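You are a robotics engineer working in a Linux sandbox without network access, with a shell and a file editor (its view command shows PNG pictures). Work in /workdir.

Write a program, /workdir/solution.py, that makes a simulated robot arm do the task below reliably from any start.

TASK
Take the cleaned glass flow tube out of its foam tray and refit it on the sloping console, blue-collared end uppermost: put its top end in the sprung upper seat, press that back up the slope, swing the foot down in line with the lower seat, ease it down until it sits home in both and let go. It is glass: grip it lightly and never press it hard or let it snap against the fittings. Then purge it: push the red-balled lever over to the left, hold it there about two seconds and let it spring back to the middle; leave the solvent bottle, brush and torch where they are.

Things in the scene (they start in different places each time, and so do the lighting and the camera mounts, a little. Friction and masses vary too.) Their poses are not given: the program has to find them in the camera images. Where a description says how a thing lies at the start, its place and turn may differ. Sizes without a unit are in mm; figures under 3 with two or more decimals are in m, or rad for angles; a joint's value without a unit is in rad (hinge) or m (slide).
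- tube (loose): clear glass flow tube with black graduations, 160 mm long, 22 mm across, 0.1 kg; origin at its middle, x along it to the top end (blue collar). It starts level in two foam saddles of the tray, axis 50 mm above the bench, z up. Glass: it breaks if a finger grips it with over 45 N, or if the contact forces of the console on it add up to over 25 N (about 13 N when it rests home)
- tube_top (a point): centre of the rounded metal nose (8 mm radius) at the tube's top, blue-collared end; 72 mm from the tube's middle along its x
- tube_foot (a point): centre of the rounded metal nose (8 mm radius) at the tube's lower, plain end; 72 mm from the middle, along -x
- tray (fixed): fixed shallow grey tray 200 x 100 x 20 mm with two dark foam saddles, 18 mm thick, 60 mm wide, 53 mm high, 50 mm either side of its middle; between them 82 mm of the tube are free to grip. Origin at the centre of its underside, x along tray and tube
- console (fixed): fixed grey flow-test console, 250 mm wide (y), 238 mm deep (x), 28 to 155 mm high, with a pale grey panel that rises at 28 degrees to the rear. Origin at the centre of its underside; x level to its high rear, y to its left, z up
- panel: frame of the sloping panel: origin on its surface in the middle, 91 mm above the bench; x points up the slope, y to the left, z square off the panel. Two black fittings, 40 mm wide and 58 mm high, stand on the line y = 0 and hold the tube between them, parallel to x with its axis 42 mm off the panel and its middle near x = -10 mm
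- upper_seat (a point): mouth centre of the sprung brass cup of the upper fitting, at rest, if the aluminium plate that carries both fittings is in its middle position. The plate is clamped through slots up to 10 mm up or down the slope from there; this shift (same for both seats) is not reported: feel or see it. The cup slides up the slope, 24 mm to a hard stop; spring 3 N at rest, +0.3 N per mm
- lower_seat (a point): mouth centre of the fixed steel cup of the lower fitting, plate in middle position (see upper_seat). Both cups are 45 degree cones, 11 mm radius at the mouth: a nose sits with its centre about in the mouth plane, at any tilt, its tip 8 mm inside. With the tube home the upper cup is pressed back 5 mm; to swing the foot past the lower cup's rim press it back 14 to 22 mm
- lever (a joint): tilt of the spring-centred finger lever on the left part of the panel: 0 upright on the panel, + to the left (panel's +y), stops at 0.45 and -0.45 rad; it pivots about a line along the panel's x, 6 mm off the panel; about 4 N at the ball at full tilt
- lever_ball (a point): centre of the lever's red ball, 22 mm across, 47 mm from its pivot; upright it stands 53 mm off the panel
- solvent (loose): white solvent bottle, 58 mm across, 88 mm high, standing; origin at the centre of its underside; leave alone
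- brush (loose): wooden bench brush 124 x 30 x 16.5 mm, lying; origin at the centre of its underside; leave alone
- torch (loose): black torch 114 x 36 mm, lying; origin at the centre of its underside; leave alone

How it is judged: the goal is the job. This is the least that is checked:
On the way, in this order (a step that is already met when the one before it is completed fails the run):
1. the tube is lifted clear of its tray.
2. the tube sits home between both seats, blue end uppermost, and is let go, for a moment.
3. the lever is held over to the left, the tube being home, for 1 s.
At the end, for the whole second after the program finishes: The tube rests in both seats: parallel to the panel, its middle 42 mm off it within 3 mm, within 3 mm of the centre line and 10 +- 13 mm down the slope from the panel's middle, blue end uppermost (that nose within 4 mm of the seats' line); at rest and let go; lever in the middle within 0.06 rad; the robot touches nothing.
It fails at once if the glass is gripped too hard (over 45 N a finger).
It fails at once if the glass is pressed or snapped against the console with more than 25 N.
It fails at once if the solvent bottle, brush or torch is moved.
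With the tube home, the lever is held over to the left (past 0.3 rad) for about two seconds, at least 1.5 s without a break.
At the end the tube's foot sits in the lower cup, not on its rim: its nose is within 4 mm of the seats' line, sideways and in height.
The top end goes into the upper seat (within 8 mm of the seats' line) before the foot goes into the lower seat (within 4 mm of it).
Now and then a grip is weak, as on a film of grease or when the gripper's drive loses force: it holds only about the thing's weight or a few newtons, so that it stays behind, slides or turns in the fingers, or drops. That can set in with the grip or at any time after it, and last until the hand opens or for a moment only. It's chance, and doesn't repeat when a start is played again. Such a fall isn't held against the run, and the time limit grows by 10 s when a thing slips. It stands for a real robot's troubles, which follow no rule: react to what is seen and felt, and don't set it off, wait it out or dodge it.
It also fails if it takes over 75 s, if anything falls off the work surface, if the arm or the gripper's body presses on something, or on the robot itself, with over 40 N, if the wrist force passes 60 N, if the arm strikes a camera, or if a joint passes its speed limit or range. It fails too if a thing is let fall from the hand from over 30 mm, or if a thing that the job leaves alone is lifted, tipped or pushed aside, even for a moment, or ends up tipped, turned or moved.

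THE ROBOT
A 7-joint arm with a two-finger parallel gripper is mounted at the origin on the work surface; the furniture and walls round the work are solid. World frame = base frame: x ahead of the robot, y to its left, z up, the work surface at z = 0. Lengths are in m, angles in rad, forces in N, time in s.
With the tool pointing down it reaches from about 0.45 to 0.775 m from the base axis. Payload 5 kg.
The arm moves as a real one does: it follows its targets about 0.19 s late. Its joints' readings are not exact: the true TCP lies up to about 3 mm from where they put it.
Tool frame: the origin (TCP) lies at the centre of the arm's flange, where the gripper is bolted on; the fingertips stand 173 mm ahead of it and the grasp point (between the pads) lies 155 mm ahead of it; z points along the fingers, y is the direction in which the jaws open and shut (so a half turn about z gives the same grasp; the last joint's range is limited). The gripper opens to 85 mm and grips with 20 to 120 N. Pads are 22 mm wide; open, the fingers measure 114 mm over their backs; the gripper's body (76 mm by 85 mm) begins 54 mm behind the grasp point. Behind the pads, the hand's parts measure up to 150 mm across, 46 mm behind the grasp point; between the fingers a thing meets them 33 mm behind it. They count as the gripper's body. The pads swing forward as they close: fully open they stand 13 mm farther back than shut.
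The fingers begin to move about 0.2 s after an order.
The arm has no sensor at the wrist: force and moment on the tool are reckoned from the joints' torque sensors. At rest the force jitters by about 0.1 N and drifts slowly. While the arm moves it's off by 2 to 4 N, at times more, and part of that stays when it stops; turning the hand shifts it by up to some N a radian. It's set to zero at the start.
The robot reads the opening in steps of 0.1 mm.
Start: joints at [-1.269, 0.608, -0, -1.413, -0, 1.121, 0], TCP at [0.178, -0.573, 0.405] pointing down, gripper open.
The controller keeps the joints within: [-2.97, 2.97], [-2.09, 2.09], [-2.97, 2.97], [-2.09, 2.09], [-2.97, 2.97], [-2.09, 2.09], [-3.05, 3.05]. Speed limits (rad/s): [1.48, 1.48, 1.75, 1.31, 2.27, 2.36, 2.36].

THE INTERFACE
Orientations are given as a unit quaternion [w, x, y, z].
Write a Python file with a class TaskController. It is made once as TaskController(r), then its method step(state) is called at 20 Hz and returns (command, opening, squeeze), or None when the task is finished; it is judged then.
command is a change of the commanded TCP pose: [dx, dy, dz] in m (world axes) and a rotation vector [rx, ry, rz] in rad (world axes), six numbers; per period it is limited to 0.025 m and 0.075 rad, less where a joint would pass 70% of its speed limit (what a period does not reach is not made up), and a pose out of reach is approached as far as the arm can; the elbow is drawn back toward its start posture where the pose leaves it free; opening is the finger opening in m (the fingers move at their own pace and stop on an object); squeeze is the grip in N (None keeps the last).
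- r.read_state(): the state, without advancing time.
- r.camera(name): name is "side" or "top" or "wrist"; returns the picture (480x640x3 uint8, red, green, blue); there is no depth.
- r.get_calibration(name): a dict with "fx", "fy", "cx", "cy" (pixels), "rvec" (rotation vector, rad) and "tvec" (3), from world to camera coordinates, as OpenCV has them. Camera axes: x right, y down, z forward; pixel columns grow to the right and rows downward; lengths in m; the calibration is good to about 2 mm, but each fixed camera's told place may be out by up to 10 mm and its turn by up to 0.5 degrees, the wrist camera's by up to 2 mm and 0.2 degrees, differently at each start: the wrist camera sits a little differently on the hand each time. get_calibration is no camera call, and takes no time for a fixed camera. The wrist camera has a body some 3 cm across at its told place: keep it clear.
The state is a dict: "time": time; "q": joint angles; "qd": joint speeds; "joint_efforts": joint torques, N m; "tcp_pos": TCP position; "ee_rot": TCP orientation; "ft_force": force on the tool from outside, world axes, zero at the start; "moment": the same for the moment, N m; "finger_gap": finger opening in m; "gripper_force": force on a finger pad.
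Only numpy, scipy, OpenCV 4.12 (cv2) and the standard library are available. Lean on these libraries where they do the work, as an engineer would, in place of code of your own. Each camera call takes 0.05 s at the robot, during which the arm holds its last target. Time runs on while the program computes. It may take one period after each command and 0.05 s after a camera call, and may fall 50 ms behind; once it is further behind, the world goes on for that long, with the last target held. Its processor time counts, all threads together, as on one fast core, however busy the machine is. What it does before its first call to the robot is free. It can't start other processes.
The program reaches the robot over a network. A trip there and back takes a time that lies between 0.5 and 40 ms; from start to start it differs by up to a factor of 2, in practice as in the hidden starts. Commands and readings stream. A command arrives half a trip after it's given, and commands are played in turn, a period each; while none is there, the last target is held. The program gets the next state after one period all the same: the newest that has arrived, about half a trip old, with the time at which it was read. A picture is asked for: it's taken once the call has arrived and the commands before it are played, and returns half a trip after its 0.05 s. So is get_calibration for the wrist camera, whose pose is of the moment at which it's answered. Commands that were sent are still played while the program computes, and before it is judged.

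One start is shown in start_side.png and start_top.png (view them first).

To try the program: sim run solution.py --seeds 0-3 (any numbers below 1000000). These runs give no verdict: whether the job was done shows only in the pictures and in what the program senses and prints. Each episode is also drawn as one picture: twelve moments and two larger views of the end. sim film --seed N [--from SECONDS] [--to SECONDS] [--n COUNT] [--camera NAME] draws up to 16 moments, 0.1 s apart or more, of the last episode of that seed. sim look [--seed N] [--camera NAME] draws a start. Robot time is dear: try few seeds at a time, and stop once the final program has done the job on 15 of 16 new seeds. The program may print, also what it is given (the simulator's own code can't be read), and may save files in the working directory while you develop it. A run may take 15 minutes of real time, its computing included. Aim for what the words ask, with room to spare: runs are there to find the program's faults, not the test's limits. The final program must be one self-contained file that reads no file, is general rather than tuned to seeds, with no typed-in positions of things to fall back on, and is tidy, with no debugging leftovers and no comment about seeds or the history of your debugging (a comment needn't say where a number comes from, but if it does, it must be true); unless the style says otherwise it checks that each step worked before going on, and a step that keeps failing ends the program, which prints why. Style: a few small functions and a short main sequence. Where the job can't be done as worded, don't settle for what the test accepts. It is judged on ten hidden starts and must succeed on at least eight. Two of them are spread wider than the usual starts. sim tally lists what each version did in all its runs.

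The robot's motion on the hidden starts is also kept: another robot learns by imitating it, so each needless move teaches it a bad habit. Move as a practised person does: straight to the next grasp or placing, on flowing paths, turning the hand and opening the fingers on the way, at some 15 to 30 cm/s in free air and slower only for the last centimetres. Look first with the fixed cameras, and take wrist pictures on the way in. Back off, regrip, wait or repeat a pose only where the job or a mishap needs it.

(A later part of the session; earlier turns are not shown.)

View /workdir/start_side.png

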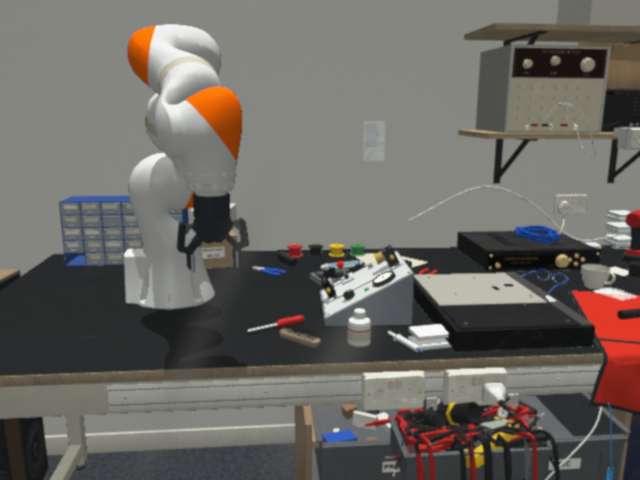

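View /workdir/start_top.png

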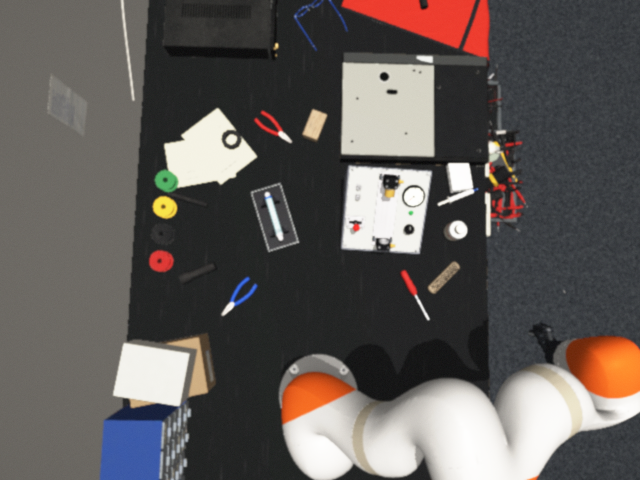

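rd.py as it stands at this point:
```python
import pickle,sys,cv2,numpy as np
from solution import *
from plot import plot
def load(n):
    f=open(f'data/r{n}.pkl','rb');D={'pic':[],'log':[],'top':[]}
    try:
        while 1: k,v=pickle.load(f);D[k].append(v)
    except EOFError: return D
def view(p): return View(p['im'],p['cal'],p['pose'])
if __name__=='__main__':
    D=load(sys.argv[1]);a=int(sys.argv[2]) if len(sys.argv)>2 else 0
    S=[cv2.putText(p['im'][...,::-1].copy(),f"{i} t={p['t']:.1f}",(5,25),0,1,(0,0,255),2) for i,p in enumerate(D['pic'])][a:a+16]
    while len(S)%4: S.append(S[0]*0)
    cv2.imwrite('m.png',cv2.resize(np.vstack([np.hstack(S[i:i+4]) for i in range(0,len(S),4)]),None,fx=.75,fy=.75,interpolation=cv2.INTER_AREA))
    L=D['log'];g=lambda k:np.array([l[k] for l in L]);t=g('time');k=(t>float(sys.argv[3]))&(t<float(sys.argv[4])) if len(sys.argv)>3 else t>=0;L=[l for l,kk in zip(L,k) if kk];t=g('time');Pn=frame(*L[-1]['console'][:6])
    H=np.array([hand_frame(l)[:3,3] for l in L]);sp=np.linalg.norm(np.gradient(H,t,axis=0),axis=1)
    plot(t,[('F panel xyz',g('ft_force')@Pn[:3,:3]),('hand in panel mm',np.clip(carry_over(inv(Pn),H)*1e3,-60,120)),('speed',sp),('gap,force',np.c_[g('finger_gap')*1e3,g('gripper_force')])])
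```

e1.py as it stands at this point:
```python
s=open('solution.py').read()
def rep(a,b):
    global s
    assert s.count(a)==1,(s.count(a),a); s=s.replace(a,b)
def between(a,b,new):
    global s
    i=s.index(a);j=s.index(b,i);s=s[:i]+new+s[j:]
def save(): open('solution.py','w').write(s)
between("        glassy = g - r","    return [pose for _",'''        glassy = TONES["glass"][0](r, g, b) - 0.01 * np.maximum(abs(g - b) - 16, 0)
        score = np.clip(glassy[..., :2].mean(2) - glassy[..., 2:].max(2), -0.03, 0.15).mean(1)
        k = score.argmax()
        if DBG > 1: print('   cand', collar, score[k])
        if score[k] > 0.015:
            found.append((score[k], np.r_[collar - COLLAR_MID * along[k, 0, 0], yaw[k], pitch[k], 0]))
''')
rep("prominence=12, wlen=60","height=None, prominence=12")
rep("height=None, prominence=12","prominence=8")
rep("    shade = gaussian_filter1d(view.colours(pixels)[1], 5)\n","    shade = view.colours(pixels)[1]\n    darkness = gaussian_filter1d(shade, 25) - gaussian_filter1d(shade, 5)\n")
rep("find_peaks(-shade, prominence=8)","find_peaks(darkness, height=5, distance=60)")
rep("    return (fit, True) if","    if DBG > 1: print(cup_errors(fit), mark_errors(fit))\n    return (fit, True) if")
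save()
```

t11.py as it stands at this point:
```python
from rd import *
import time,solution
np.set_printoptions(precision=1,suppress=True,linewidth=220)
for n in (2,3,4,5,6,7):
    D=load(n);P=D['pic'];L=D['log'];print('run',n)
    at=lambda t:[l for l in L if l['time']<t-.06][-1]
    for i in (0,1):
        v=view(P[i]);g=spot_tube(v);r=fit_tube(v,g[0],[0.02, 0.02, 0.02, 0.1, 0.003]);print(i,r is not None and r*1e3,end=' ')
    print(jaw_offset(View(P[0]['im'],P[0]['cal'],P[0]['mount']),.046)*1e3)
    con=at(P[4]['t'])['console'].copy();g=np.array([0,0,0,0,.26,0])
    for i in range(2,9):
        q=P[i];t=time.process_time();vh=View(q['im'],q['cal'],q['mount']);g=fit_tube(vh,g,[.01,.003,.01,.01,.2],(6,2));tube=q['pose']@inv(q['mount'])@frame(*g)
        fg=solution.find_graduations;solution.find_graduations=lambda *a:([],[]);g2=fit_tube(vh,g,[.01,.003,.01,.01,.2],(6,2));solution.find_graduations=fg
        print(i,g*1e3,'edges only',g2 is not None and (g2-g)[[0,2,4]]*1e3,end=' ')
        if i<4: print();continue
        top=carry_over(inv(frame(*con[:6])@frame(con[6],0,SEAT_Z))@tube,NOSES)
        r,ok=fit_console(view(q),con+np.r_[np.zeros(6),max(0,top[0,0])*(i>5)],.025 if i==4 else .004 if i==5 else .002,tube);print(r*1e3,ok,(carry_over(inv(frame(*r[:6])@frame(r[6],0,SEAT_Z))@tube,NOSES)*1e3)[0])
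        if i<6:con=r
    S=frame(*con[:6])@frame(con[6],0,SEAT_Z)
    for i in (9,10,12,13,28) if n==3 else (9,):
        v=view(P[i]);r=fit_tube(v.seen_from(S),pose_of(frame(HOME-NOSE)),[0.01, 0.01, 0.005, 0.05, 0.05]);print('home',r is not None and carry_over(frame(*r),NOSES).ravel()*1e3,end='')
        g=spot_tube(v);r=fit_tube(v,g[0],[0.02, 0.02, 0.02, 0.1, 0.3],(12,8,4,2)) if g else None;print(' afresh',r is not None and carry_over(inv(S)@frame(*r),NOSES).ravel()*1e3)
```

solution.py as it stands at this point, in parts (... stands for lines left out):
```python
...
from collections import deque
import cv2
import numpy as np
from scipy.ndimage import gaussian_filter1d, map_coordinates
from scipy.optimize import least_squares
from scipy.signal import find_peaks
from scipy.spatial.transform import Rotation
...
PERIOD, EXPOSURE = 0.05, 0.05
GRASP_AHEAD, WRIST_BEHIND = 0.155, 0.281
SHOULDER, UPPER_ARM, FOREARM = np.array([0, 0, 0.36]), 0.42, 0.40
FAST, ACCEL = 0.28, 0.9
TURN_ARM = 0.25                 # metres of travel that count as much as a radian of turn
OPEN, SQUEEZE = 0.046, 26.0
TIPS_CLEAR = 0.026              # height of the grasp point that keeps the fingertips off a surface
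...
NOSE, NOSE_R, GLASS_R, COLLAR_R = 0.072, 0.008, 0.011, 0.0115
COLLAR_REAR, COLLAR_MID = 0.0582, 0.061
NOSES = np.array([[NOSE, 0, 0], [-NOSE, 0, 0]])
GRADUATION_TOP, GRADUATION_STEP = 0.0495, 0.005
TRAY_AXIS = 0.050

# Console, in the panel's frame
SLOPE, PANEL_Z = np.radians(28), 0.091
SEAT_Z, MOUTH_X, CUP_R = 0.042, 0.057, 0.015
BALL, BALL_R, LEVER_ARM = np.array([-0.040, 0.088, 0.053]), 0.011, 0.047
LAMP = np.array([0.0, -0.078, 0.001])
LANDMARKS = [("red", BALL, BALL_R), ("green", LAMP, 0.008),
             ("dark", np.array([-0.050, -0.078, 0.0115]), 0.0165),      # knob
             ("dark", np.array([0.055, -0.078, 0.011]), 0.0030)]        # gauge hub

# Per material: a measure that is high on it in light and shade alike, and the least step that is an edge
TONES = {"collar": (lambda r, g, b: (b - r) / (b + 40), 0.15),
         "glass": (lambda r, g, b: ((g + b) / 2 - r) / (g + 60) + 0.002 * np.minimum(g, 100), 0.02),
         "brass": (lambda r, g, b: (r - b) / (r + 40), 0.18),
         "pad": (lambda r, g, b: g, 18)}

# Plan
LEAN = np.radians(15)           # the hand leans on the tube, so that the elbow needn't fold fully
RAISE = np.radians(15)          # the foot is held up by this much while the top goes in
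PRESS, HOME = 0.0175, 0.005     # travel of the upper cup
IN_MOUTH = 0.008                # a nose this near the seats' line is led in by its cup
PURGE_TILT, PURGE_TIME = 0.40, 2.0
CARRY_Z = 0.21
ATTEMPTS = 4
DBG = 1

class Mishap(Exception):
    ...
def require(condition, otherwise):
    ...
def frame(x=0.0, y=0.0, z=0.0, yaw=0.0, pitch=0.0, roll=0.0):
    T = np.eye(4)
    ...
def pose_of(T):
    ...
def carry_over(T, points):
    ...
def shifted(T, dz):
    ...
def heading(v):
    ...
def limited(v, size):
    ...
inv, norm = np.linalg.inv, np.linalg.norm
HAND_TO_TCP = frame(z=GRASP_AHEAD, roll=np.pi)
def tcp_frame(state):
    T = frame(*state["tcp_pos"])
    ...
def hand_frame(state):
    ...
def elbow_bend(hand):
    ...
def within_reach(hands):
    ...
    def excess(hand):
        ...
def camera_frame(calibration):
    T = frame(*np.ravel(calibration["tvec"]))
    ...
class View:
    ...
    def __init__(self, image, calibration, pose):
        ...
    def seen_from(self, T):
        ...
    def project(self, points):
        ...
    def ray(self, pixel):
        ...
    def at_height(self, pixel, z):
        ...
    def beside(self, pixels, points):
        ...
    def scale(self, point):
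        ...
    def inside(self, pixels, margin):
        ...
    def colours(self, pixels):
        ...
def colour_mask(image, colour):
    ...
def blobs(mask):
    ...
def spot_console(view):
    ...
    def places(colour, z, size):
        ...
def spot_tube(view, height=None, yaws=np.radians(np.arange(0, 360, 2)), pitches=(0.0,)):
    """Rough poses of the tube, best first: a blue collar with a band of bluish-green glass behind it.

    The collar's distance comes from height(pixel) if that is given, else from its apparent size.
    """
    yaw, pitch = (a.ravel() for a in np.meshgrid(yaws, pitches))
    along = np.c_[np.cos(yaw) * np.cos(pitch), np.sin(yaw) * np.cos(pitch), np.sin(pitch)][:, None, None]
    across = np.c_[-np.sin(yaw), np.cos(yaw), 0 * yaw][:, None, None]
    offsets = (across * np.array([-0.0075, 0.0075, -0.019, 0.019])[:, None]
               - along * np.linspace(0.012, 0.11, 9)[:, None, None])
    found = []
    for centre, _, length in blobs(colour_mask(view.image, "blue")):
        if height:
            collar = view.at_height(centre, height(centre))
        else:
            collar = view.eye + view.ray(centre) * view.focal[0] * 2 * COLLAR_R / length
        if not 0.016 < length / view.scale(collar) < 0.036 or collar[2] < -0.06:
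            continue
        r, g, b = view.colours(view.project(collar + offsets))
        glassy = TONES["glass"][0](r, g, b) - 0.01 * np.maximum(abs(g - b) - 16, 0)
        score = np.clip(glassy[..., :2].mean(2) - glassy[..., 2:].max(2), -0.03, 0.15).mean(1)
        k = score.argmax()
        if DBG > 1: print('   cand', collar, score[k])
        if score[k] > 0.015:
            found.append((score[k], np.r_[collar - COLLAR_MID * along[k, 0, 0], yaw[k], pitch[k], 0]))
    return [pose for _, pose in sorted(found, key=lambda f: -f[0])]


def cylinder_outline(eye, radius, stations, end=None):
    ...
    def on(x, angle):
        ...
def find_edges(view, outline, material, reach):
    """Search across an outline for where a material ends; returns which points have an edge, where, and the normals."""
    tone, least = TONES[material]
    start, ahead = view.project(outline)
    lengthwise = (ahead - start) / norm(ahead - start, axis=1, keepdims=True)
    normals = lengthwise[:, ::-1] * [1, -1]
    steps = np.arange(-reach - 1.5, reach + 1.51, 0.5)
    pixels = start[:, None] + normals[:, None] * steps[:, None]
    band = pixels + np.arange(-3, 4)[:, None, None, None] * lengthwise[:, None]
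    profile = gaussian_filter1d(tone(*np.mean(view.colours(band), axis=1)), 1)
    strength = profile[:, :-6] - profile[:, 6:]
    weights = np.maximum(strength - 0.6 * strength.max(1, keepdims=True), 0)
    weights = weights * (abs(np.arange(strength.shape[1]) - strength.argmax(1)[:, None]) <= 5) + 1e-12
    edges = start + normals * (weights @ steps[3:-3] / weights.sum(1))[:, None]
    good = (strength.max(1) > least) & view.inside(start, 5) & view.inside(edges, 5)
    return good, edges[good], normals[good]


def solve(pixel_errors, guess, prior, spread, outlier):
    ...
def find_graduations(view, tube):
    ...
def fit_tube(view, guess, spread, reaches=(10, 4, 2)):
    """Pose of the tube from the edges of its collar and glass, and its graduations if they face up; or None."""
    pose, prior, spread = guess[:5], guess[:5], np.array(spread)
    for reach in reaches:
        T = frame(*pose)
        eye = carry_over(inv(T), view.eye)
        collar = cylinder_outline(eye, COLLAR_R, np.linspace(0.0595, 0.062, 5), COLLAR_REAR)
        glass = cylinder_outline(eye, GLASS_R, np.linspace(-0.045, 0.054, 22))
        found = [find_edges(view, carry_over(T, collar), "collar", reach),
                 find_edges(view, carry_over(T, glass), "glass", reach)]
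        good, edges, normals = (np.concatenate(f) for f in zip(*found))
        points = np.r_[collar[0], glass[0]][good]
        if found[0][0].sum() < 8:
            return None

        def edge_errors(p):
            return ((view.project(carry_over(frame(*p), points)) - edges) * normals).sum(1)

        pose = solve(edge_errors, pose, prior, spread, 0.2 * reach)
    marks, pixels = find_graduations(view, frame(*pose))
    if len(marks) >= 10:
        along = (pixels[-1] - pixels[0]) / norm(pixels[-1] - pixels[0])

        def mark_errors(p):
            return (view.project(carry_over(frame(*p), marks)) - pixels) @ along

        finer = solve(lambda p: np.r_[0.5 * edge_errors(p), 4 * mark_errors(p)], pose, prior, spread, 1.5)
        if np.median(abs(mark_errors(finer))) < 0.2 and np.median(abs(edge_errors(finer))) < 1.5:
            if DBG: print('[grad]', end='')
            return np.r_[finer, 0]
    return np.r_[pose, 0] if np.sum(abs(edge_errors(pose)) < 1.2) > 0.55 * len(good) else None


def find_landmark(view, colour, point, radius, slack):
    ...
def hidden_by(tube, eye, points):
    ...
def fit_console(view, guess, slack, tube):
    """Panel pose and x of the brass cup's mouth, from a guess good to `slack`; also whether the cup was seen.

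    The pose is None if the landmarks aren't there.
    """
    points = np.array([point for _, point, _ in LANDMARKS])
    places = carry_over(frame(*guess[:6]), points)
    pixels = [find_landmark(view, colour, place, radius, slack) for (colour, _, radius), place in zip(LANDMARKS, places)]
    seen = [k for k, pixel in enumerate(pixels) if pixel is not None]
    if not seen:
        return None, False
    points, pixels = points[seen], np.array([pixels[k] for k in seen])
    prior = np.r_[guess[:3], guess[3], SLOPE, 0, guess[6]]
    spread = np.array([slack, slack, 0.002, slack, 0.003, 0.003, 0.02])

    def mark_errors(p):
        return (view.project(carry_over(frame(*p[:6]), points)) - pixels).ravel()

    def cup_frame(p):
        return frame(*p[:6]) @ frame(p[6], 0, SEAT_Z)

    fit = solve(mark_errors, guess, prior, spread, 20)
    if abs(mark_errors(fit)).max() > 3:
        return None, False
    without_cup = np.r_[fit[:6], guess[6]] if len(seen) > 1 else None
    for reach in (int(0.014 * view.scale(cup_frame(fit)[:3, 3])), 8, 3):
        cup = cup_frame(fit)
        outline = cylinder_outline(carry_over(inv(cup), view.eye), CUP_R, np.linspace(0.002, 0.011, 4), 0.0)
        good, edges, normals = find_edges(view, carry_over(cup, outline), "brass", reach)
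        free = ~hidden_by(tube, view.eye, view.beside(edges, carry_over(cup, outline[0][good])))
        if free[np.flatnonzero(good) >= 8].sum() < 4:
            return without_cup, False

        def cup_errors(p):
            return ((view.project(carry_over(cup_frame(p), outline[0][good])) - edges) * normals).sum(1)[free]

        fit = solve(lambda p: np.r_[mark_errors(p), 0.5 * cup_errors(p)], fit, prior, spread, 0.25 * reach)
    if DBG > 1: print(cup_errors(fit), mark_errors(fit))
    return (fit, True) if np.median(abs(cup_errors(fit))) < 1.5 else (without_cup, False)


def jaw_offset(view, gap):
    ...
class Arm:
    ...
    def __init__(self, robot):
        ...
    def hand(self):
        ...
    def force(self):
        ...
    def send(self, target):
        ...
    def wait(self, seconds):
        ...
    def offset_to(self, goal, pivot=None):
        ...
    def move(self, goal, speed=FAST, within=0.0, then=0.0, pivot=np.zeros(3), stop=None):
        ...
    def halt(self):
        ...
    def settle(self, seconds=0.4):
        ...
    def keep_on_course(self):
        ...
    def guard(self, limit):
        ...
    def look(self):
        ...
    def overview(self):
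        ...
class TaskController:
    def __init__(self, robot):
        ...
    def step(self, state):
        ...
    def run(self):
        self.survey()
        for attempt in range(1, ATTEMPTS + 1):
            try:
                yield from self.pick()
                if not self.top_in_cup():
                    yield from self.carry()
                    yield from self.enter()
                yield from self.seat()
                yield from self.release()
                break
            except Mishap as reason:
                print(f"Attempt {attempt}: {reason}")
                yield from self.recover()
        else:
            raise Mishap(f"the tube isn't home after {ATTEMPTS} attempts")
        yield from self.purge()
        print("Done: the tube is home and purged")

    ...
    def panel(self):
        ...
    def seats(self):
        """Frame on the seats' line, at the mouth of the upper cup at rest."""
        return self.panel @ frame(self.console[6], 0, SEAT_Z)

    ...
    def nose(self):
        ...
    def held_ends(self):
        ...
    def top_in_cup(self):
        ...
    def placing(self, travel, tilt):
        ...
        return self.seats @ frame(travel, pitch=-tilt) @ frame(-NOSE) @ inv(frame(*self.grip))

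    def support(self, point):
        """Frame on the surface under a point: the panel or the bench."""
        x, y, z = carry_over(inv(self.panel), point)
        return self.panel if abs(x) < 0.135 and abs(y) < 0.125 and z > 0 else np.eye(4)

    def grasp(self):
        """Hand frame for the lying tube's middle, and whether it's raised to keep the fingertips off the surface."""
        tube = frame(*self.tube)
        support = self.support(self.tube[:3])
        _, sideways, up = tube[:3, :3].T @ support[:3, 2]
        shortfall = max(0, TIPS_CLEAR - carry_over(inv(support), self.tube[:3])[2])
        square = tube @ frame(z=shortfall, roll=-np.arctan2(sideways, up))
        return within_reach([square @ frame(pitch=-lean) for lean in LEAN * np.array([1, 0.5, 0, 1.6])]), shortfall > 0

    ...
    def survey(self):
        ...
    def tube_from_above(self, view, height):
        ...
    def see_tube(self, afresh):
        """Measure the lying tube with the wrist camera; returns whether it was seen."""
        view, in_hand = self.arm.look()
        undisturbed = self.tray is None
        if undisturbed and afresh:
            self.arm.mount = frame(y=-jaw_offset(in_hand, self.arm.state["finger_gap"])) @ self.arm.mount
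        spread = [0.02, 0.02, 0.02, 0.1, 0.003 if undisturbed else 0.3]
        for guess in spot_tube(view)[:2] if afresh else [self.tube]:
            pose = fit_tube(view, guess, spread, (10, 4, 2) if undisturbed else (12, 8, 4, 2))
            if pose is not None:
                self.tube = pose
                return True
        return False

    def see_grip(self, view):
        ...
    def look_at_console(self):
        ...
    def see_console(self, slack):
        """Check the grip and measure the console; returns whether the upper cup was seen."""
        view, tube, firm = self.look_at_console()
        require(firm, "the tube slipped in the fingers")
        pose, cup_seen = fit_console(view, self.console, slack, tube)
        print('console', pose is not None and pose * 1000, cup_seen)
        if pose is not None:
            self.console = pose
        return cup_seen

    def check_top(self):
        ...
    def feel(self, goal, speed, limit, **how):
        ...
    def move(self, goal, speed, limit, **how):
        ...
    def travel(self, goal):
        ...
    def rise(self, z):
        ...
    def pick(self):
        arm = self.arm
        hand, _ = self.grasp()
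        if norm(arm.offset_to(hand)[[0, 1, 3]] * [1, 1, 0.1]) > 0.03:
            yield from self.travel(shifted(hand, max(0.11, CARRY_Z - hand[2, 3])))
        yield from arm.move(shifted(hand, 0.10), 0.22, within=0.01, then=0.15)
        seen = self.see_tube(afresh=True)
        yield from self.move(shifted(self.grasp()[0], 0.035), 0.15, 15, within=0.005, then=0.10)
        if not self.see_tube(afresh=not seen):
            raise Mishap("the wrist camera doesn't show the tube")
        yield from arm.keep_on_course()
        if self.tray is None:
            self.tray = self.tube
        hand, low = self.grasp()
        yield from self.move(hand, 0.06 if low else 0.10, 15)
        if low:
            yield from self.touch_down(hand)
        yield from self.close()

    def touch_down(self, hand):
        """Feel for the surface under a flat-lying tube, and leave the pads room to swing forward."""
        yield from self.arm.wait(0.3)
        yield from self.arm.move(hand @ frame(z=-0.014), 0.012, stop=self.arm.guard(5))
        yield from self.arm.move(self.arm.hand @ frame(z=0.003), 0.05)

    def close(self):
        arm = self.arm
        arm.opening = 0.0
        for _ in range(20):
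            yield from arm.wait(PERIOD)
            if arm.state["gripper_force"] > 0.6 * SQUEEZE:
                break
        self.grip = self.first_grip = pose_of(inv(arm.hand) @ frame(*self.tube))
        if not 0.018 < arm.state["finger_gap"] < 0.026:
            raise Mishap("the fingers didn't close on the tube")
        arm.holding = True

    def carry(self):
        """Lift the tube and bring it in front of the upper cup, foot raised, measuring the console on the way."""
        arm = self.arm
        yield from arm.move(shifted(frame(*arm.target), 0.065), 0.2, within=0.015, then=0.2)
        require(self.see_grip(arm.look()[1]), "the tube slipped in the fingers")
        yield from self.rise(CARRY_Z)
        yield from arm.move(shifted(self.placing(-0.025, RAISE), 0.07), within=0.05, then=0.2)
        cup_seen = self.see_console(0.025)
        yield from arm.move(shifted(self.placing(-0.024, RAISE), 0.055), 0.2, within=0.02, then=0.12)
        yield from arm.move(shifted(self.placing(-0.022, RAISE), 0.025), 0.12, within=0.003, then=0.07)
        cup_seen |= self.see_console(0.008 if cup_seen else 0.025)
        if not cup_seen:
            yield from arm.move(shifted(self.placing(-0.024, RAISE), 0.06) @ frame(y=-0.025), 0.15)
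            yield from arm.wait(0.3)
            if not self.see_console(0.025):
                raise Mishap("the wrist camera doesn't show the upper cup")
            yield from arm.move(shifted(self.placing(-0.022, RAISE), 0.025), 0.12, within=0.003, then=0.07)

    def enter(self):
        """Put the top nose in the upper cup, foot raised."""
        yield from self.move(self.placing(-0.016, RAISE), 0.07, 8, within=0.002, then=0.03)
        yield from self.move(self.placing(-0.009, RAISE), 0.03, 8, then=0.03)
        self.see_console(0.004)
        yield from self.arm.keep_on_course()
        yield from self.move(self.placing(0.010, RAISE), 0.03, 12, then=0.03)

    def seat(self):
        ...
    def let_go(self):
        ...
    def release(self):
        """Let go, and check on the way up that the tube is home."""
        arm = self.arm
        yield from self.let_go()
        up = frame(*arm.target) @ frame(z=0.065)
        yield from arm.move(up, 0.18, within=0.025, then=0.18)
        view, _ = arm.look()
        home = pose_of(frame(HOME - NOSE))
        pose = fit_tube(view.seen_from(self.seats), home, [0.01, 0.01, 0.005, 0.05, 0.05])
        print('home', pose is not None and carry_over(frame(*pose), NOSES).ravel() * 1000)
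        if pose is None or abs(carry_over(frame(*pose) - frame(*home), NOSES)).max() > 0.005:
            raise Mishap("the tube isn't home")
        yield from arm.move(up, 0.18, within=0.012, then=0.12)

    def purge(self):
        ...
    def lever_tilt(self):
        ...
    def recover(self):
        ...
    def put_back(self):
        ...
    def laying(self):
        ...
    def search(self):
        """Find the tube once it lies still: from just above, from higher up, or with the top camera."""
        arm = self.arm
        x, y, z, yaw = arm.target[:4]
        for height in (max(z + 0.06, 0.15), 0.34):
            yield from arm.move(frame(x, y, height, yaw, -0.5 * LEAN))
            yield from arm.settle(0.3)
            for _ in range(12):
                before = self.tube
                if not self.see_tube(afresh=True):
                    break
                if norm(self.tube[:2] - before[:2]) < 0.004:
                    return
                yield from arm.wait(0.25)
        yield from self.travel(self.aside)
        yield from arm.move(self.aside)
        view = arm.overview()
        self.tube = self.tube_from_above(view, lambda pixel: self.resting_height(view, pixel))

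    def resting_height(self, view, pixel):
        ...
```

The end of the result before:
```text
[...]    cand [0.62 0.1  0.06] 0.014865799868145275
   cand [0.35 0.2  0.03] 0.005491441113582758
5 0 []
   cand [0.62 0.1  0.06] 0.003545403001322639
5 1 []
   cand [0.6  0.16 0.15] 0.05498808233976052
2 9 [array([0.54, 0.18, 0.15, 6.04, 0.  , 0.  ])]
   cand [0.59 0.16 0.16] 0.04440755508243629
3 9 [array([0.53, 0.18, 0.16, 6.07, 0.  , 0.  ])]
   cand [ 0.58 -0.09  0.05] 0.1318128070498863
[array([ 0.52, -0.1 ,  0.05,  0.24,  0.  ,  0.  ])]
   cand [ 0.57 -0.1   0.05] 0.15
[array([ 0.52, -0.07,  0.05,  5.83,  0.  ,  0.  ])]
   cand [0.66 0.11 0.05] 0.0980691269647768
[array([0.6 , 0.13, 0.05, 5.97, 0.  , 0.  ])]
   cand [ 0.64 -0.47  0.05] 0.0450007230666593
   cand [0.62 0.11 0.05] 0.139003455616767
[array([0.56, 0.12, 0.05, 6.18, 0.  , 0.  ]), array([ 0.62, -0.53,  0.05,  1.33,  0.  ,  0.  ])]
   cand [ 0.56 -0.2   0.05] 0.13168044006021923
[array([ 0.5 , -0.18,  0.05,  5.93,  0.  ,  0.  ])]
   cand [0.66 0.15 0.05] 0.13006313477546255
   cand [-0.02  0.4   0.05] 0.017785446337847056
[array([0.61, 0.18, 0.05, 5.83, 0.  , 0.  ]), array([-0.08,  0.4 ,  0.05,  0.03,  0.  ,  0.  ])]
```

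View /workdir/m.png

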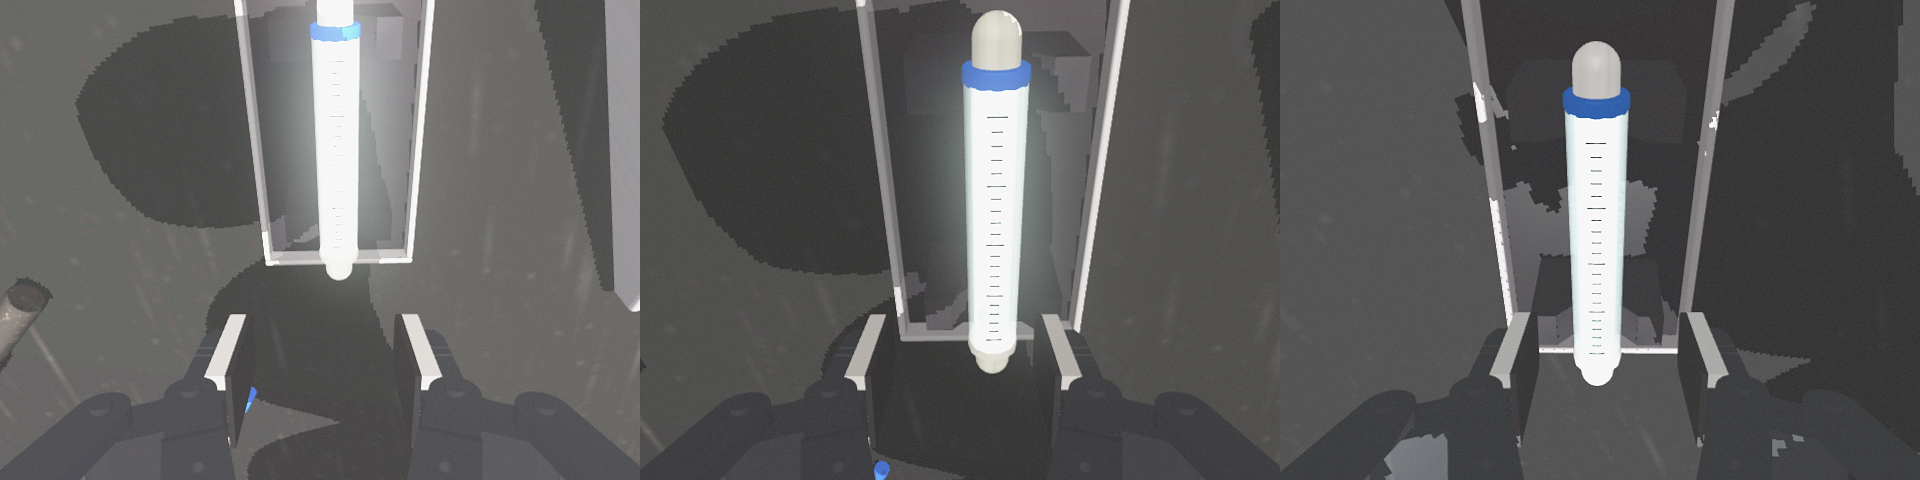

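```bash
cd /workdir; cat ed.py - > e1.py <<'E'
between("# Per material","# Plan\n",'''# Per material: measures that are high on it in light and shade alike, and the least step in one that is an edge
TONES = {"collar": (lambda r, g, b: [np.maximum(b - r, 0) / (b + 40)], 0.15),
         "glass": (lambda r, g, b: [np.clip(((g + b) / 2 - r) / (g + 60), -0.03, 0.12) + 0.002 * np.minimum(g, 100),
                                    0.0005 * g], 0.02),
         "brass": (lambda r, g, b: [np.maximum(r - b, 0) / (r + 40)], 0.18),
         "pad": (lambda r, g, b: [g], 18)}

''')
rep("    strength = profile[:, :-6] - profile[:, 6:]","    strength = (profile[..., :-6] - profile[..., 6:]).max(0)")
between("        glassy = TONES","        k = score",'''        glassy = np.array(TONES["glass"][0](r, g, b)) - 0.01 * np.maximum(abs(g - b) - 16, 0)
        score = np.clip(glassy[..., :2].mean(-1) - glassy[..., 2:].max(-1), -0.03, 0.15).max(0).mean(1)
''')
rep("        points = np.r_[collar[0], glass[0]][good]\n","        points = np.r_[collar[0], glass[0]][good]\n        weights = np.repeat([1.5, 0.6], [len(collar[0]), len(glass[0])])[good]\n")
rep("pose = solve(edge_errors, pose, prior, spread, 0.2 * reach)","pose = solve(lambda p: weights * edge_errors(p), pose, prior, spread, 0.25 * reach)")
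between("        spread = [0.02, 0.02, 0.02, 0.1, 0.003","            if pose is not None:\n                self.tube",'''        height = (lambda pixel: TRAY_AXIS) if undisturbed else None
        spread = [0.02, 0.02, 0.002, 0.1, 0.003] if undisturbed else [0.02, 0.02, 0.02, 0.1, 0.3]
        for guess in spot_tube(view, height)[:2] if afresh else [self.tube]:
            pose = fit_tube(view, guess, spread, (10, 4, 2) if undisturbed else (14, 10, 5, 2))
''')
rep("        if height:\n","        if height is not None:\n")
save()
E
python3 e1.py; sed -i 's/g=spot_tube(v);r=fit_tube(v,g\[0\],\[0.02, 0.02, 0.02, 0.1, 0.003\])/g=spot_tube(v,lambda p:.05);r=fit_tube(v,g[0],[0.02, 0.02, 0.002, 0.1, 0.003])/; s/(12,8,4,2)/(14,10,5,2)/' t11.py;  OMP_NUM_THREADS=1 python3 t11.py
```

```text
run 2
[grad]0 [ 515.4 -101.9   50.8  234.8    1.8    0. ] 1 [ 515.5 -100.    54.2  233.6    0.7    0. ] -1.374803809273079
[grad]2 [  0.3  -0.    0.1   0.9 263.4   0. ] edges only [-0.1 -0.6  1.2] 
[grad]3 [  0.1  -0.   -0.3   0.5 260.8   0. ] edges only [-0.3 -1.  -4.4] 
[grad]4 [  0.2  -0.   -0.1   0.6 262.    0. ] edges only [ -0.7  -1.2 -10.8] [ 587.6  168.    94.7 -237.3  485.9    0.1   47.9] True [ 1.6 -5.3 37.2]
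[grad]5 [  0.1  -0.   -0.2   0.5 261.1   0. ] edges only [-0.5 -1.4 -5.4] [ 587.4  168.    94.8 -237.6  483.3    0.2   47.7] True [-12.6  -0.1   1.9]
[grad]6 [ -0.1  -0.   -0.5   0.5 248.9   0. ] edges only [-0.3 -1.2 -3.3] [ 587.7  167.9   94.8 -237.9  485.    -0.5   53.3] True [-1.   0.  -0.3]
[grad]7 [ -0.2  -0.   -0.6   1.2 249.5   0. ] edges only [-0.3 -0.9 -5.5] [ 587.3  168.    94.7 -238.4  490.3   -1.    65.9] True [-1.5 -0.  -0.8]
[grad]8 [ -0.5   0.   -1.    6.6 248.6   0. ] edges only [-0.  -0.8  0.6] [ 587.   168.4   93.5 -238.4  491.1   -2.6   66.1] True [-0.9  0.1 -0.5]
[grad]home [   4.4    0.6   -0.2 -139.6    0.7   -1.3] afresh False
run 3
0 [ 508.7  -75.9   53.1 5840.7    1.3    0. ] [grad]1 [ 508.2  -73.8   50.9 5841.6    1.4    0. ] -0.9631172860095306
[grad]2 [  0.4  -0.    0.7  -0.7 266.2   0. ] edges only [-0.2 -0.8 -0.2] 
[grad]3 [  0.3   0.    0.6  -1.  265.    0. ] edges only [ -0.8  -1.5 -11.2] 
[grad]4 [  0.3  -0.    0.5  -1.  264.4   0. ] edges only [-0.6 -1.6 -6.4] [ 564.5  169.5   93.5 -200.5  489.6   -4.8   61.2] True [ 1.7 -2.4 30.7]
[grad]5 [  0.2  -0.    0.5  -1.6 264.6   0. ] edges only [-0.5 -1.6 -4.7] [ 564.6  169.6   94.  -199.6  485.1   -4.3   60.4] True [-12.3   0.3   1.7]
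[grad]6 [  0.1  -0.    0.3  -1.4 257.6   0. ] edges only [-0.4 -1.4 -3.4] [ 564.4  169.5   94.  -200.3  488.8   -6.    66.2] True [-1.1  0.  -0.4]
[grad]7 [  0.1  -0.    0.3  -1.4 257.6   0. ] edges only [-0.4 -1.4 -3.8] [ 564.6  169.4   93.8 -202.1  490.6   -7.4   78.2] True [-1.  -0.  -0.4]
[grad]8 [ -0.2   0.    0.    4.1 256.4   0. ] edges only [-0.2 -1.1 -2. ] [ 563.9  170.    93.1 -200.   491.4   -3.4   78.5] True [-0.9  0.1 -0.6]
[grad]home [   4.5    0.5   -0.  -139.5    0.7   -0.9] afresh False
[grad]home [   3.6   -0.6   -1.9 -140.3   -2.    -2.6] afresh [   4.7   -0.6   -0.6 -137.4   -2.6  -24. ]
[grad]home [   4.8   -0.2   -0.8 -139.2   -0.    -2.2][grad] afresh [   3.4   -0.2   -2.6 -140.6    0.    -2.9]
[grad]home [   4.4    0.4   -0.6 -139.6    0.6   -2. ] afresh [ -0.5   0.9 -11.7 -97.4  -6.8  94.5]
[grad]home [   4.9    0.4    1.2 -139.1    0.6    0.2] afresh False
run 4
[grad]0 [ 600.3  136.5   50.6 5945.6    1.8    0. ] [grad]1 [ 600.5  137.    52.7 5945.6    4.1    0. ] -0.8084599631213932
[grad]2 [ -0.2  -0.1  -0.7   0.7 260.5   0. ] edges only [ 0.  -0.5  1.2] 
[grad]3 [ -0.4  -0.   -0.8   0.5 259.2   0. ] edges only [-0.4 -1.  -7.4] 
[grad]4 [ -0.3   0.   -0.8   0.6 259.5   0. ] edges only [-0.4 -1.1 -5. ] [ 538.2 -184.    93.7   46.8  488.4   -5.6   59.5] True [-0.   4.  36.8]
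[grad]5 [ -0.3   0.   -0.8   0.4 259.6   0. ] edges only [-0.4 -1.1 -4.2] [ 538.7 -183.5   94.6   47.5  483.2   -6.2   59. ] True [-9.8 -0.7  1.5]
[grad]6 [ -0.5   0.   -1.    1.7 249.6   0. ] edges only [-0.2 -1.  -1.7] [ 538.4 -183.6   94.6   46.8  487.6   -7.4   65.2] True [-1.4 -0.  -0.6]
[grad]7 [ -0.4   0.   -0.9  -0.  251.2   0. ] edges only [-0.3 -1.  -2.8] [ 538.9 -183.4   94.6   42.9  489.9  -10.2   76.8] True [-1.  -0.1 -0.4]
[grad]8 [ -0.4   0.   -0.7   1.1 259.4   0. ] edges only [ -0.8  -1.6 -12.5] [ 537.9 -183.3   94.4   47.6  490.7   -4.7   77.4] True [-0.5  0.2 -0.3]
[grad]home [   4.5    0.3    0.1 -139.5    0.3   -0.8] afresh False
run 5
0 [ 564.3  103.7   53.2 6196.4    1.6    0. ] [grad]1 [ 563.8  103.8   52.1 6197.1    2.8    0. ] 0.5767465638267992
[grad]2 [  0.2  -0.    0.1   0.3 266.7   0. ] edges only [-0.2 -0.5 -3.1] 
[grad]3 [  0.2  -0.    0.    0.7 265.9   0. ] edges only [ -0.8  -1.1 -15.4] 
[grad]4 [  0.2  -0.    0.    0.6 265.8   0. ] edges only [ -0.8  -1.1 -15.4] [ 555.  -184.3   94.5  230.7  488.5   -5.6   63.2] True [-11.5  18.6  36.1]
[grad]5 [  0.1   0.   -0.    0.9 265.5   0. ] edges only [ -0.7  -1.3 -10.4] [ 555.  -184.3   94.3  232.5  482.8   -8.3   63. ] True [-13.7   0.8   2. ]
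[grad]6 [  0.1   0.   -0.1  -0.5 254.    0. ] edges only [ -0.8  -1.3 -12.3] [ 554.9 -184.5   94.2  231.9  486.7   -9.6   68.9] True [-1.2  0.  -0.4]
[grad]7 [  0.2  -0.    0.1  -1.2 255.9   0. ] edges only [ -0.7  -1.3 -11.3] [ 554.4 -184.6   94.7  234.2  489.4   -2.4   82.1] True [-1.7  0.2 -1.2]
[grad]8 [ -0.5   0.   -0.8   1.1 250.5   0. ] edges only [-0.1 -0.7 -1.4] [ 554.4 -184.3   93.9  233.2  489.6   -5.4   81.4] True [-1.6  0.2 -1.8]
[grad]home [   4.6    0.2   -0.3 -139.4    0.2   -1.1] afresh False
run 6
[grad]0 [ 514.3 -182.9   48.7 5962.9    4.7    0. ] 1 [ 514.3 -182.1   48.2 5963.5    4.1    0. ] -0.7451798106854277
[grad]2 [ -0.5  -0.    0.3   0.5 260.    0. ] edges only [ 0.  -0.4  0.1] 
[grad]3 [ -0.7  -0.    0.1   0.5 257.9   0. ] edges only [-0.3 -1.  -3.4] 
[grad]4 [ -0.7  -0.    0.1   0.5 258.3   0. ] edges only [-0.4 -1.  -5.5] [ 607.3  182.5   91.7 -203.9  486.5   -1.3   62.9] True [-4.5 -4.4 38.1]
[grad]5 [ -0.6  -0.1   0.2   0.7 258.4   0. ] edges only [-0.4 -1.2 -4.2] [ 607.2  182.2   92.6 -203.4  482.8   -2.1   62.7] True [-13.3   0.3   1.1]
[grad]6 [ -0.7  -0.1   0.1  -0.5 248.4   0. ] edges only [-0.4 -1.2 -4.6] [ 607.   182.2   92.5 -205.   487.9   -3.8   70. ] True [-1.4  0.  -0.6]
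[grad]7 [ -0.7  -0.1   0.1  -0.5 249.8   0. ] edges only [-0.5 -1.2 -7. ] [ 606.8  182.    92.5 -202.4  491.6   -1.6   81.7] True [-1.6  0.1 -0.9]
[grad]8 [ -1.2  -0.   -0.4   5.2 250.1   0. ] edges only [-0.2 -1.2 -1.8] [ 606.9  182.4   92.  -203.5  490.5   -3.5   80.5] True [-1.2  0.1 -1. ]
[grad]home [   5.1    0.4    0.9 -138.9    0.5   -0. ] afresh False
run 7
[grad]0 [ 607.9  178.6   50.4 5829.5    5.     0. ] [grad]1 [ 607.7  179.2   51.9 5830.2    4.2    0. ] -1.2084570053888257
[grad]2 [ -0.   -1.3  -0.6  -1.7 265.7   0. ] edges only [-0.3 -0.3 -7.3] 
[grad]3 [ -0.1  -1.3  -0.6  -1.6 265.3   0. ] edges only [ -0.8  -1.1 -16.3] 
[grad]4 [ -0.1  -1.3  -0.6  -2.2 265.6   0. ] edges only [ -0.8  -1.3 -14.2] [ 536.3 -188.2   93.3 -104.4  487.7   -3.7   66.4] True [-14.4   8.2  39. ]
[grad]5 [ -0.1  -1.2  -0.6  -2.4 265.    0. ] edges only [ -0.7  -1.2 -13.7] [ 536.2 -187.9   92.9 -101.3  483.9   -8.2   66.6] True [-13.1  -0.6   2.2]
[grad]6 [ -0.   -1.3  -0.5  -1.7 255.8   0. ] edges only [ -0.8  -1.4 -14.9] [ 536.1 -188.    92.7 -103.6  487.6  -11.3   72. ] True [-0.8 -0.1 -0. ]
[grad]7 [ -0.   -1.3  -0.5  -2.8 257.8   0. ] edges only [ -0.8  -1.3 -15.6] [ 535.8 -187.9   93.3  -99.9  490.5   -3.9   85.2] True [-1.5  0.1 -0.9]
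[grad]8 [ -0.1  -1.2  -0.6   0.4 264.7   0. ] edges only [ -0.9  -1.6 -13.4] [ 536.1 -187.6   92.5 -100.5  487.9   -6.6   83.7] True [-0.2  0.   0.4]
[grad]home [   4.9    0.3   -0.9 -139.     0.4   -1.9] afresh False
```

```bash
cd /workdir; cat ed.py - > e1.py <<'E'
rep("0.057, 0.015","0.057, 0.0148")
rep("BALL, BALL_R, LEVER_ARM =","NOSE_IN_CUP = (-0.001, 0, -0.0008)      # where a seated nose is measured, from the measured mouth\nBALL, BALL_R, LEVER_ARM =")
rep("slack, 0.003, 0.003, 0.02]","slack, 0.002, 0.002, 0.02]")
rep('''        """Frame on the seats' line, at the mouth of the upper cup at rest."""
        return self.panel @ frame(self.console[6], 0, SEAT_Z)''','''        """Frame on the seats' line, where the top nose meets the upper cup at rest."""
        return self.panel @ frame(self.console[6], 0, SEAT_Z) @ frame(*NOSE_IN_CUP)''')
rep("PRESS, HOME = 0.0175","PRESS, HOME = 0.018")
rep('''            pose = fit_tube(view, guess, spread, (10, 4, 2) if undisturbed else (14, 10, 5, 2))
''','''            pose = fit_tube(view, self.laid_flat(guess) if afresh else guess, spread, (14, 8, 4, 2))
''')
rep('''    def grasp(self):''','''    def laid_flat(self, pose):
        """A level tube's pose, turned about its collar to lie along the surface under it."""
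        collar = frame(*pose) @ frame(COLLAR_MID)
        ahead, _, up = collar[:3, :3].T @ self.support(collar[:3, 3])[:3, 2]
        return pose_of(collar @ frame(pitch=-np.arctan2(ahead, up)) @ frame(-COLLAR_MID))

    def is_home(self, pose):
        return abs(carry_over(inv(self.seats) @ frame(*pose) - frame(HOME - NOSE), NOSES)).max() < 0.006

    def grasp(self):''')
rep("abs(x) < 0.135 and abs(y) < 0.125 and z > 0","abs(x) < 0.135 and abs(y) < 0.125 and z > -0.01")
rep('''                yield from self.recover()
''','''                yield from self.recover()
                if self.is_home(self.tube):
                    break
''')
between("        view, _ = arm.look()\n        home","        yield from arm.move(up, 0.18, within=0.012",'''        pose = fit_tube(arm.look()[0], pose_of(self.seats @ frame(HOME - NOSE)), [0.005, 0.005, 0.005, 0.03, 0.03])
        print('home', pose is not None and carry_over(inv(self.seats) @ frame(*pose), NOSES).ravel() * 1000)
        require(pose is not None and self.is_home(pose), "the tube isn't seen to be home")
''')
between("        yield from arm.move(shifted(self.placing(-0.025","    def enter(",'''        yield from arm.move(shifted(self.placing(-0.025, RAISE), 0.062), within=0.018, then=0.14)
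        if not self.see_console(0.025):
            yield from arm.move(shifted(self.placing(-0.025, RAISE), 0.07) @ frame(y=-0.025), 0.15)
            yield from arm.wait(0.3)
            require(self.see_console(0.025), "the wrist camera doesn't show the upper cup")
        yield from arm.move(shifted(self.placing(-0.024, RAISE), 0.05), 0.14, within=0.015, then=0.12)
        yield from arm.move(shifted(self.placing(-0.021, RAISE), 0.02), 0.12, within=0.003, then=0.07)
        self.see_console(0.008)

''')
between("        yield from self.move(hand, 0.06 if low","    def close(",'''        if low:
            yield from self.touch_down(hand)
        else:
            yield from self.move(hand, 0.10, 15)
        yield from self.close()

    def touch_down(self, hand):
        """Feel for the surface under a flat-lying tube, and leave the pads room to swing forward."""
        yield from self.move(shifted(hand, 0.012), 0.05, 8, then=0.025)
        yield from self.move(hand, 0.025, 8, then=0.006)
        yield from self.feel(hand @ frame(z=-0.016), 0.006, 4)
        yield from self.arm.move(self.arm.hand @ frame(z=0.0035), 0.05)

''')
rep("self.see_tube(afresh=True)\n        yield from self.move(shifted(self.grasp()[0], 0.035)","self.see_tube(afresh=True)\n        yield from self.move(shifted(self.grasp()[0], 0.035)")
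save()
E
python3 e1.py
cat > t13.py <<'E'
from rd import *
np.set_printoptions(precision=1,suppress=True,linewidth=220)
for n,I in ((2,[9]),(3,[9,10,12,13,28,29,31,32,33]),(4,[9]),(5,[9]),(6,[9]),(7,[9])):
    D=load(n);c=TaskController.__new__(TaskController);c.console=D['log'][-1]['console'];c.tray=1
    for i in I:
        class A: look=lambda s:(view(D['pic'][i]),None)
        c.arm=A();ok=c.see_tube(True);print(n,i,ok and (carry_over(inv(c.seats)@frame(*c.tube),NOSES).ravel()*1e3,c.is_home(c.tube)))
E
python3 t13.py; for s in $(seq 100 139); do sim look --seed $s --camera top | cut -d' ' -f2; done > looks.txt; cat > t14.py <<'E'
from rd import *
import solution
np.set_printoptions(precision=2,suppress=True,linewidth=220)
c=load(2)['top'][0]['cal'];S=[]
for k,f in enumerate(open('looks.txt').read().split()):
    im=cv2.imread(f);v=View(np.ascontiguousarray(im[...,::-1]),c,camera_frame(c));p=spot_console(v);T=spot_tube(v,lambda p:.05)
    print(100+k,p is not None and p[[0,1,3]],[np.r_[t[:2],(t[3]+np.pi)%(2*np.pi)-np.pi] for t in T]);S.append(im[130:300,200:480])
cv2.imwrite('m.png',np.vstack([np.hstack(S[i:i+5]) for i in range(0,40,5)]))
E
python3 t14.py
```

View /workdir/m.png

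```text
[grad]2 9 (array([   5. ,    0.2,    0.8, -139. ,    0.3,    0.5]), np.True_)
[grad]3 9 (array([   5.2,    0.2,    1. , -138.8,    0.3,    0.9]), np.True_)
3 10 (array([   5.4,   -0.9,    0.4, -137.2,   -2.7,  -19.4]), np.False_)
[grad]3 12 (array([   5.6,   -0.5,    0.6, -138.4,   -0.3,   -0.3]), np.True_)
[grad]3 13 (array([   4.2,    0.1,   -1.4, -139.8,    0.3,   -0.4]), np.True_)
3 28 False
[grad]3 29 (array([   5.4,   -1.1,    0.2, -138.6,   -1. ,   -0.1]), np.True_)
[grad]3 31 (array([   5.5,   -1.1,    0.2, -138.5,   -1.5,   -0.1]), np.True_)
[grad]3 32 (array([   4.4,   -0.5,   -1.1, -139.6,   -0.3,   -0.8]), np.True_)
[grad]3 33 (array([   4.3,    0. ,   -1.4, -139.7,    0.2,   -0.6]), np.True_)
[grad]4 9 (array([   4.7,    0.1,   -0.2, -139.3,    0.1,    0.4]), np.True_)
[grad]5 9 (array([   4.8,    0.1,    0.8, -139.2,    0.1,    1.3]), np.True_)
[grad]6 9 (array([   5.7,    0.2,    1.9, -138.3,    0.2,    1.8]), np.True_)
[grad]7 9 (array([   5.7,    0. ,   -0.4, -138.3,    0.1,   -0.7]), np.True_)
100 [ 0.61  0.22 -0.25] [array([ 0.52, -0.11,  0.38])]
101 [ 0.55 -0.13  0.02] [array([ 0.6 ,  0.2 , -0.14])]
102 [ 0.58  0.18 -0.08] [array([ 0.61, -0.17,  0.1 ])]
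103 [ 0.6  -0.17  0.17] [array([0.51, 0.18, 0.17]), array([-0.08,  0.42,  0.03])]
104 [ 0.62  0.2  -0.18] [array([ 0.56, -0.21, -0.07])]
105 [0.61 0.21 0.02] [array([ 0.55, -0.15,  0.07])]
106 [ 0.6  -0.17 -0.05] [array([ 0.58,  0.3 , -0.31])]
107 [0.59 0.19 0.13] [array([ 0.5 , -0.3 ,  0.52]), array([ 0.71, -0.5 ,  2.62])]
108 [ 0.62  0.19 -0.11] [array([ 0.58, -0.3 ,  0.35])]
109 [ 0.57 -0.19 -0.12] [array([ 0.59,  0.19, -0.03])]
110 [ 0.54 -0.14 -0.03] [array([0.5 , 0.28, 0.17])]
111 [0.56 0.16 0.09] [array([ 0.58, -0.11,  0.49])]
112 [ 0.55  0.2  -0.24] [array([ 0.55, -0.14, -0.21])]
113 [0.58 0.17 0.03] [array([ 0.52, -0.18, -0.35])]
114 [ 0.59 -0.16  0.09] [array([0.6 , 0.05, 0.  ])]
115 [ 0.54 -0.19  0.16] [array([ 0.51,  0.24, -0.07])]
116 [0.57 0.24 0.19] [array([ 0.53, -0.02,  0.  ])]
117 [ 0.62  0.16 -0.1 ] [array([ 0.54, -0.13, -0.17])]
118 [ 0.57 -0.18 -0.16] [array([0.58, 0.11, 0.42])]
119 [ 0.61  0.23 -0.15] [array([ 0.52, -0.11, -0.45])]
120 [0.62 0.19 0.08] [array([ 0.57, -0.23, -0.1 ])]
121 [0.59 0.2  0.03] [array([ 0.58, -0.05, -0.14])]
122 [ 0.62  0.19 -0.13] [array([ 0.6 , -0.18, -0.42]), array([-0.07,  0.42,  0.1 ])]
123 [ 0.57 -0.14 -0.18] [array([ 0.56,  0.26, -0.24])]
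124 [ 0.58 -0.15  0.13] [array([0.62, 0.13, 0.07]), array([-0.09,  0.39,  0.03])]
125 [ 0.63  0.18 -0.18] [array([ 0.58, -0.07,  0.35]), array([-0.01,  0.6 , -1.54])]
126 [0.57 0.24 0.25] [array([ 0.49, -0.1 ,  0.45])]
127 [0.58 0.17 0.21] [array([ 0.56, -0.08,  0.31])]
128 [ 0.57 -0.15 -0.03] [array([0.54, 0.18, 0.35])]
129 [ 0.59 -0.15  0.16] [array([ 0.49,  0.16, -0.17])]
130 [ 0.62 -0.14 -0.03] [array([0.52, 0.29, 0.03])]
131 [ 0.62  0.19 -0.21] [array([ 0.6 , -0.1 ,  0.07]), array([-0.04,  0.41,  0.  ])]
132 [ 0.61 -0.14  0.15] [array([0.57, 0.2 , 0.38])]
133 [0.61 0.19 0.04] [array([ 0.53, -0.12,  0.35])]
134 [ 0.55 -0.16  0.13] [array([0.5 , 0.14, 0.17])]
135 [0.61 0.18 0.22] [array([ 0.55, -0.1 , -0.03])]
136 [ 0.58  0.17 -0.09] [array([ 0.58, -0.14, -0.31]), array([-0.04,  0.43,  0.  ])]
137 [0.62 0.18 0.08] [array([ 0.51, -0.17, -0.14])]
138 [0.59 0.21 0.21] [array([ 0.52, -0.2 , -0.31])]
139 [ 0.57  0.19 -0.25] [array([ 0.5 , -0.15, -0.31])]
```

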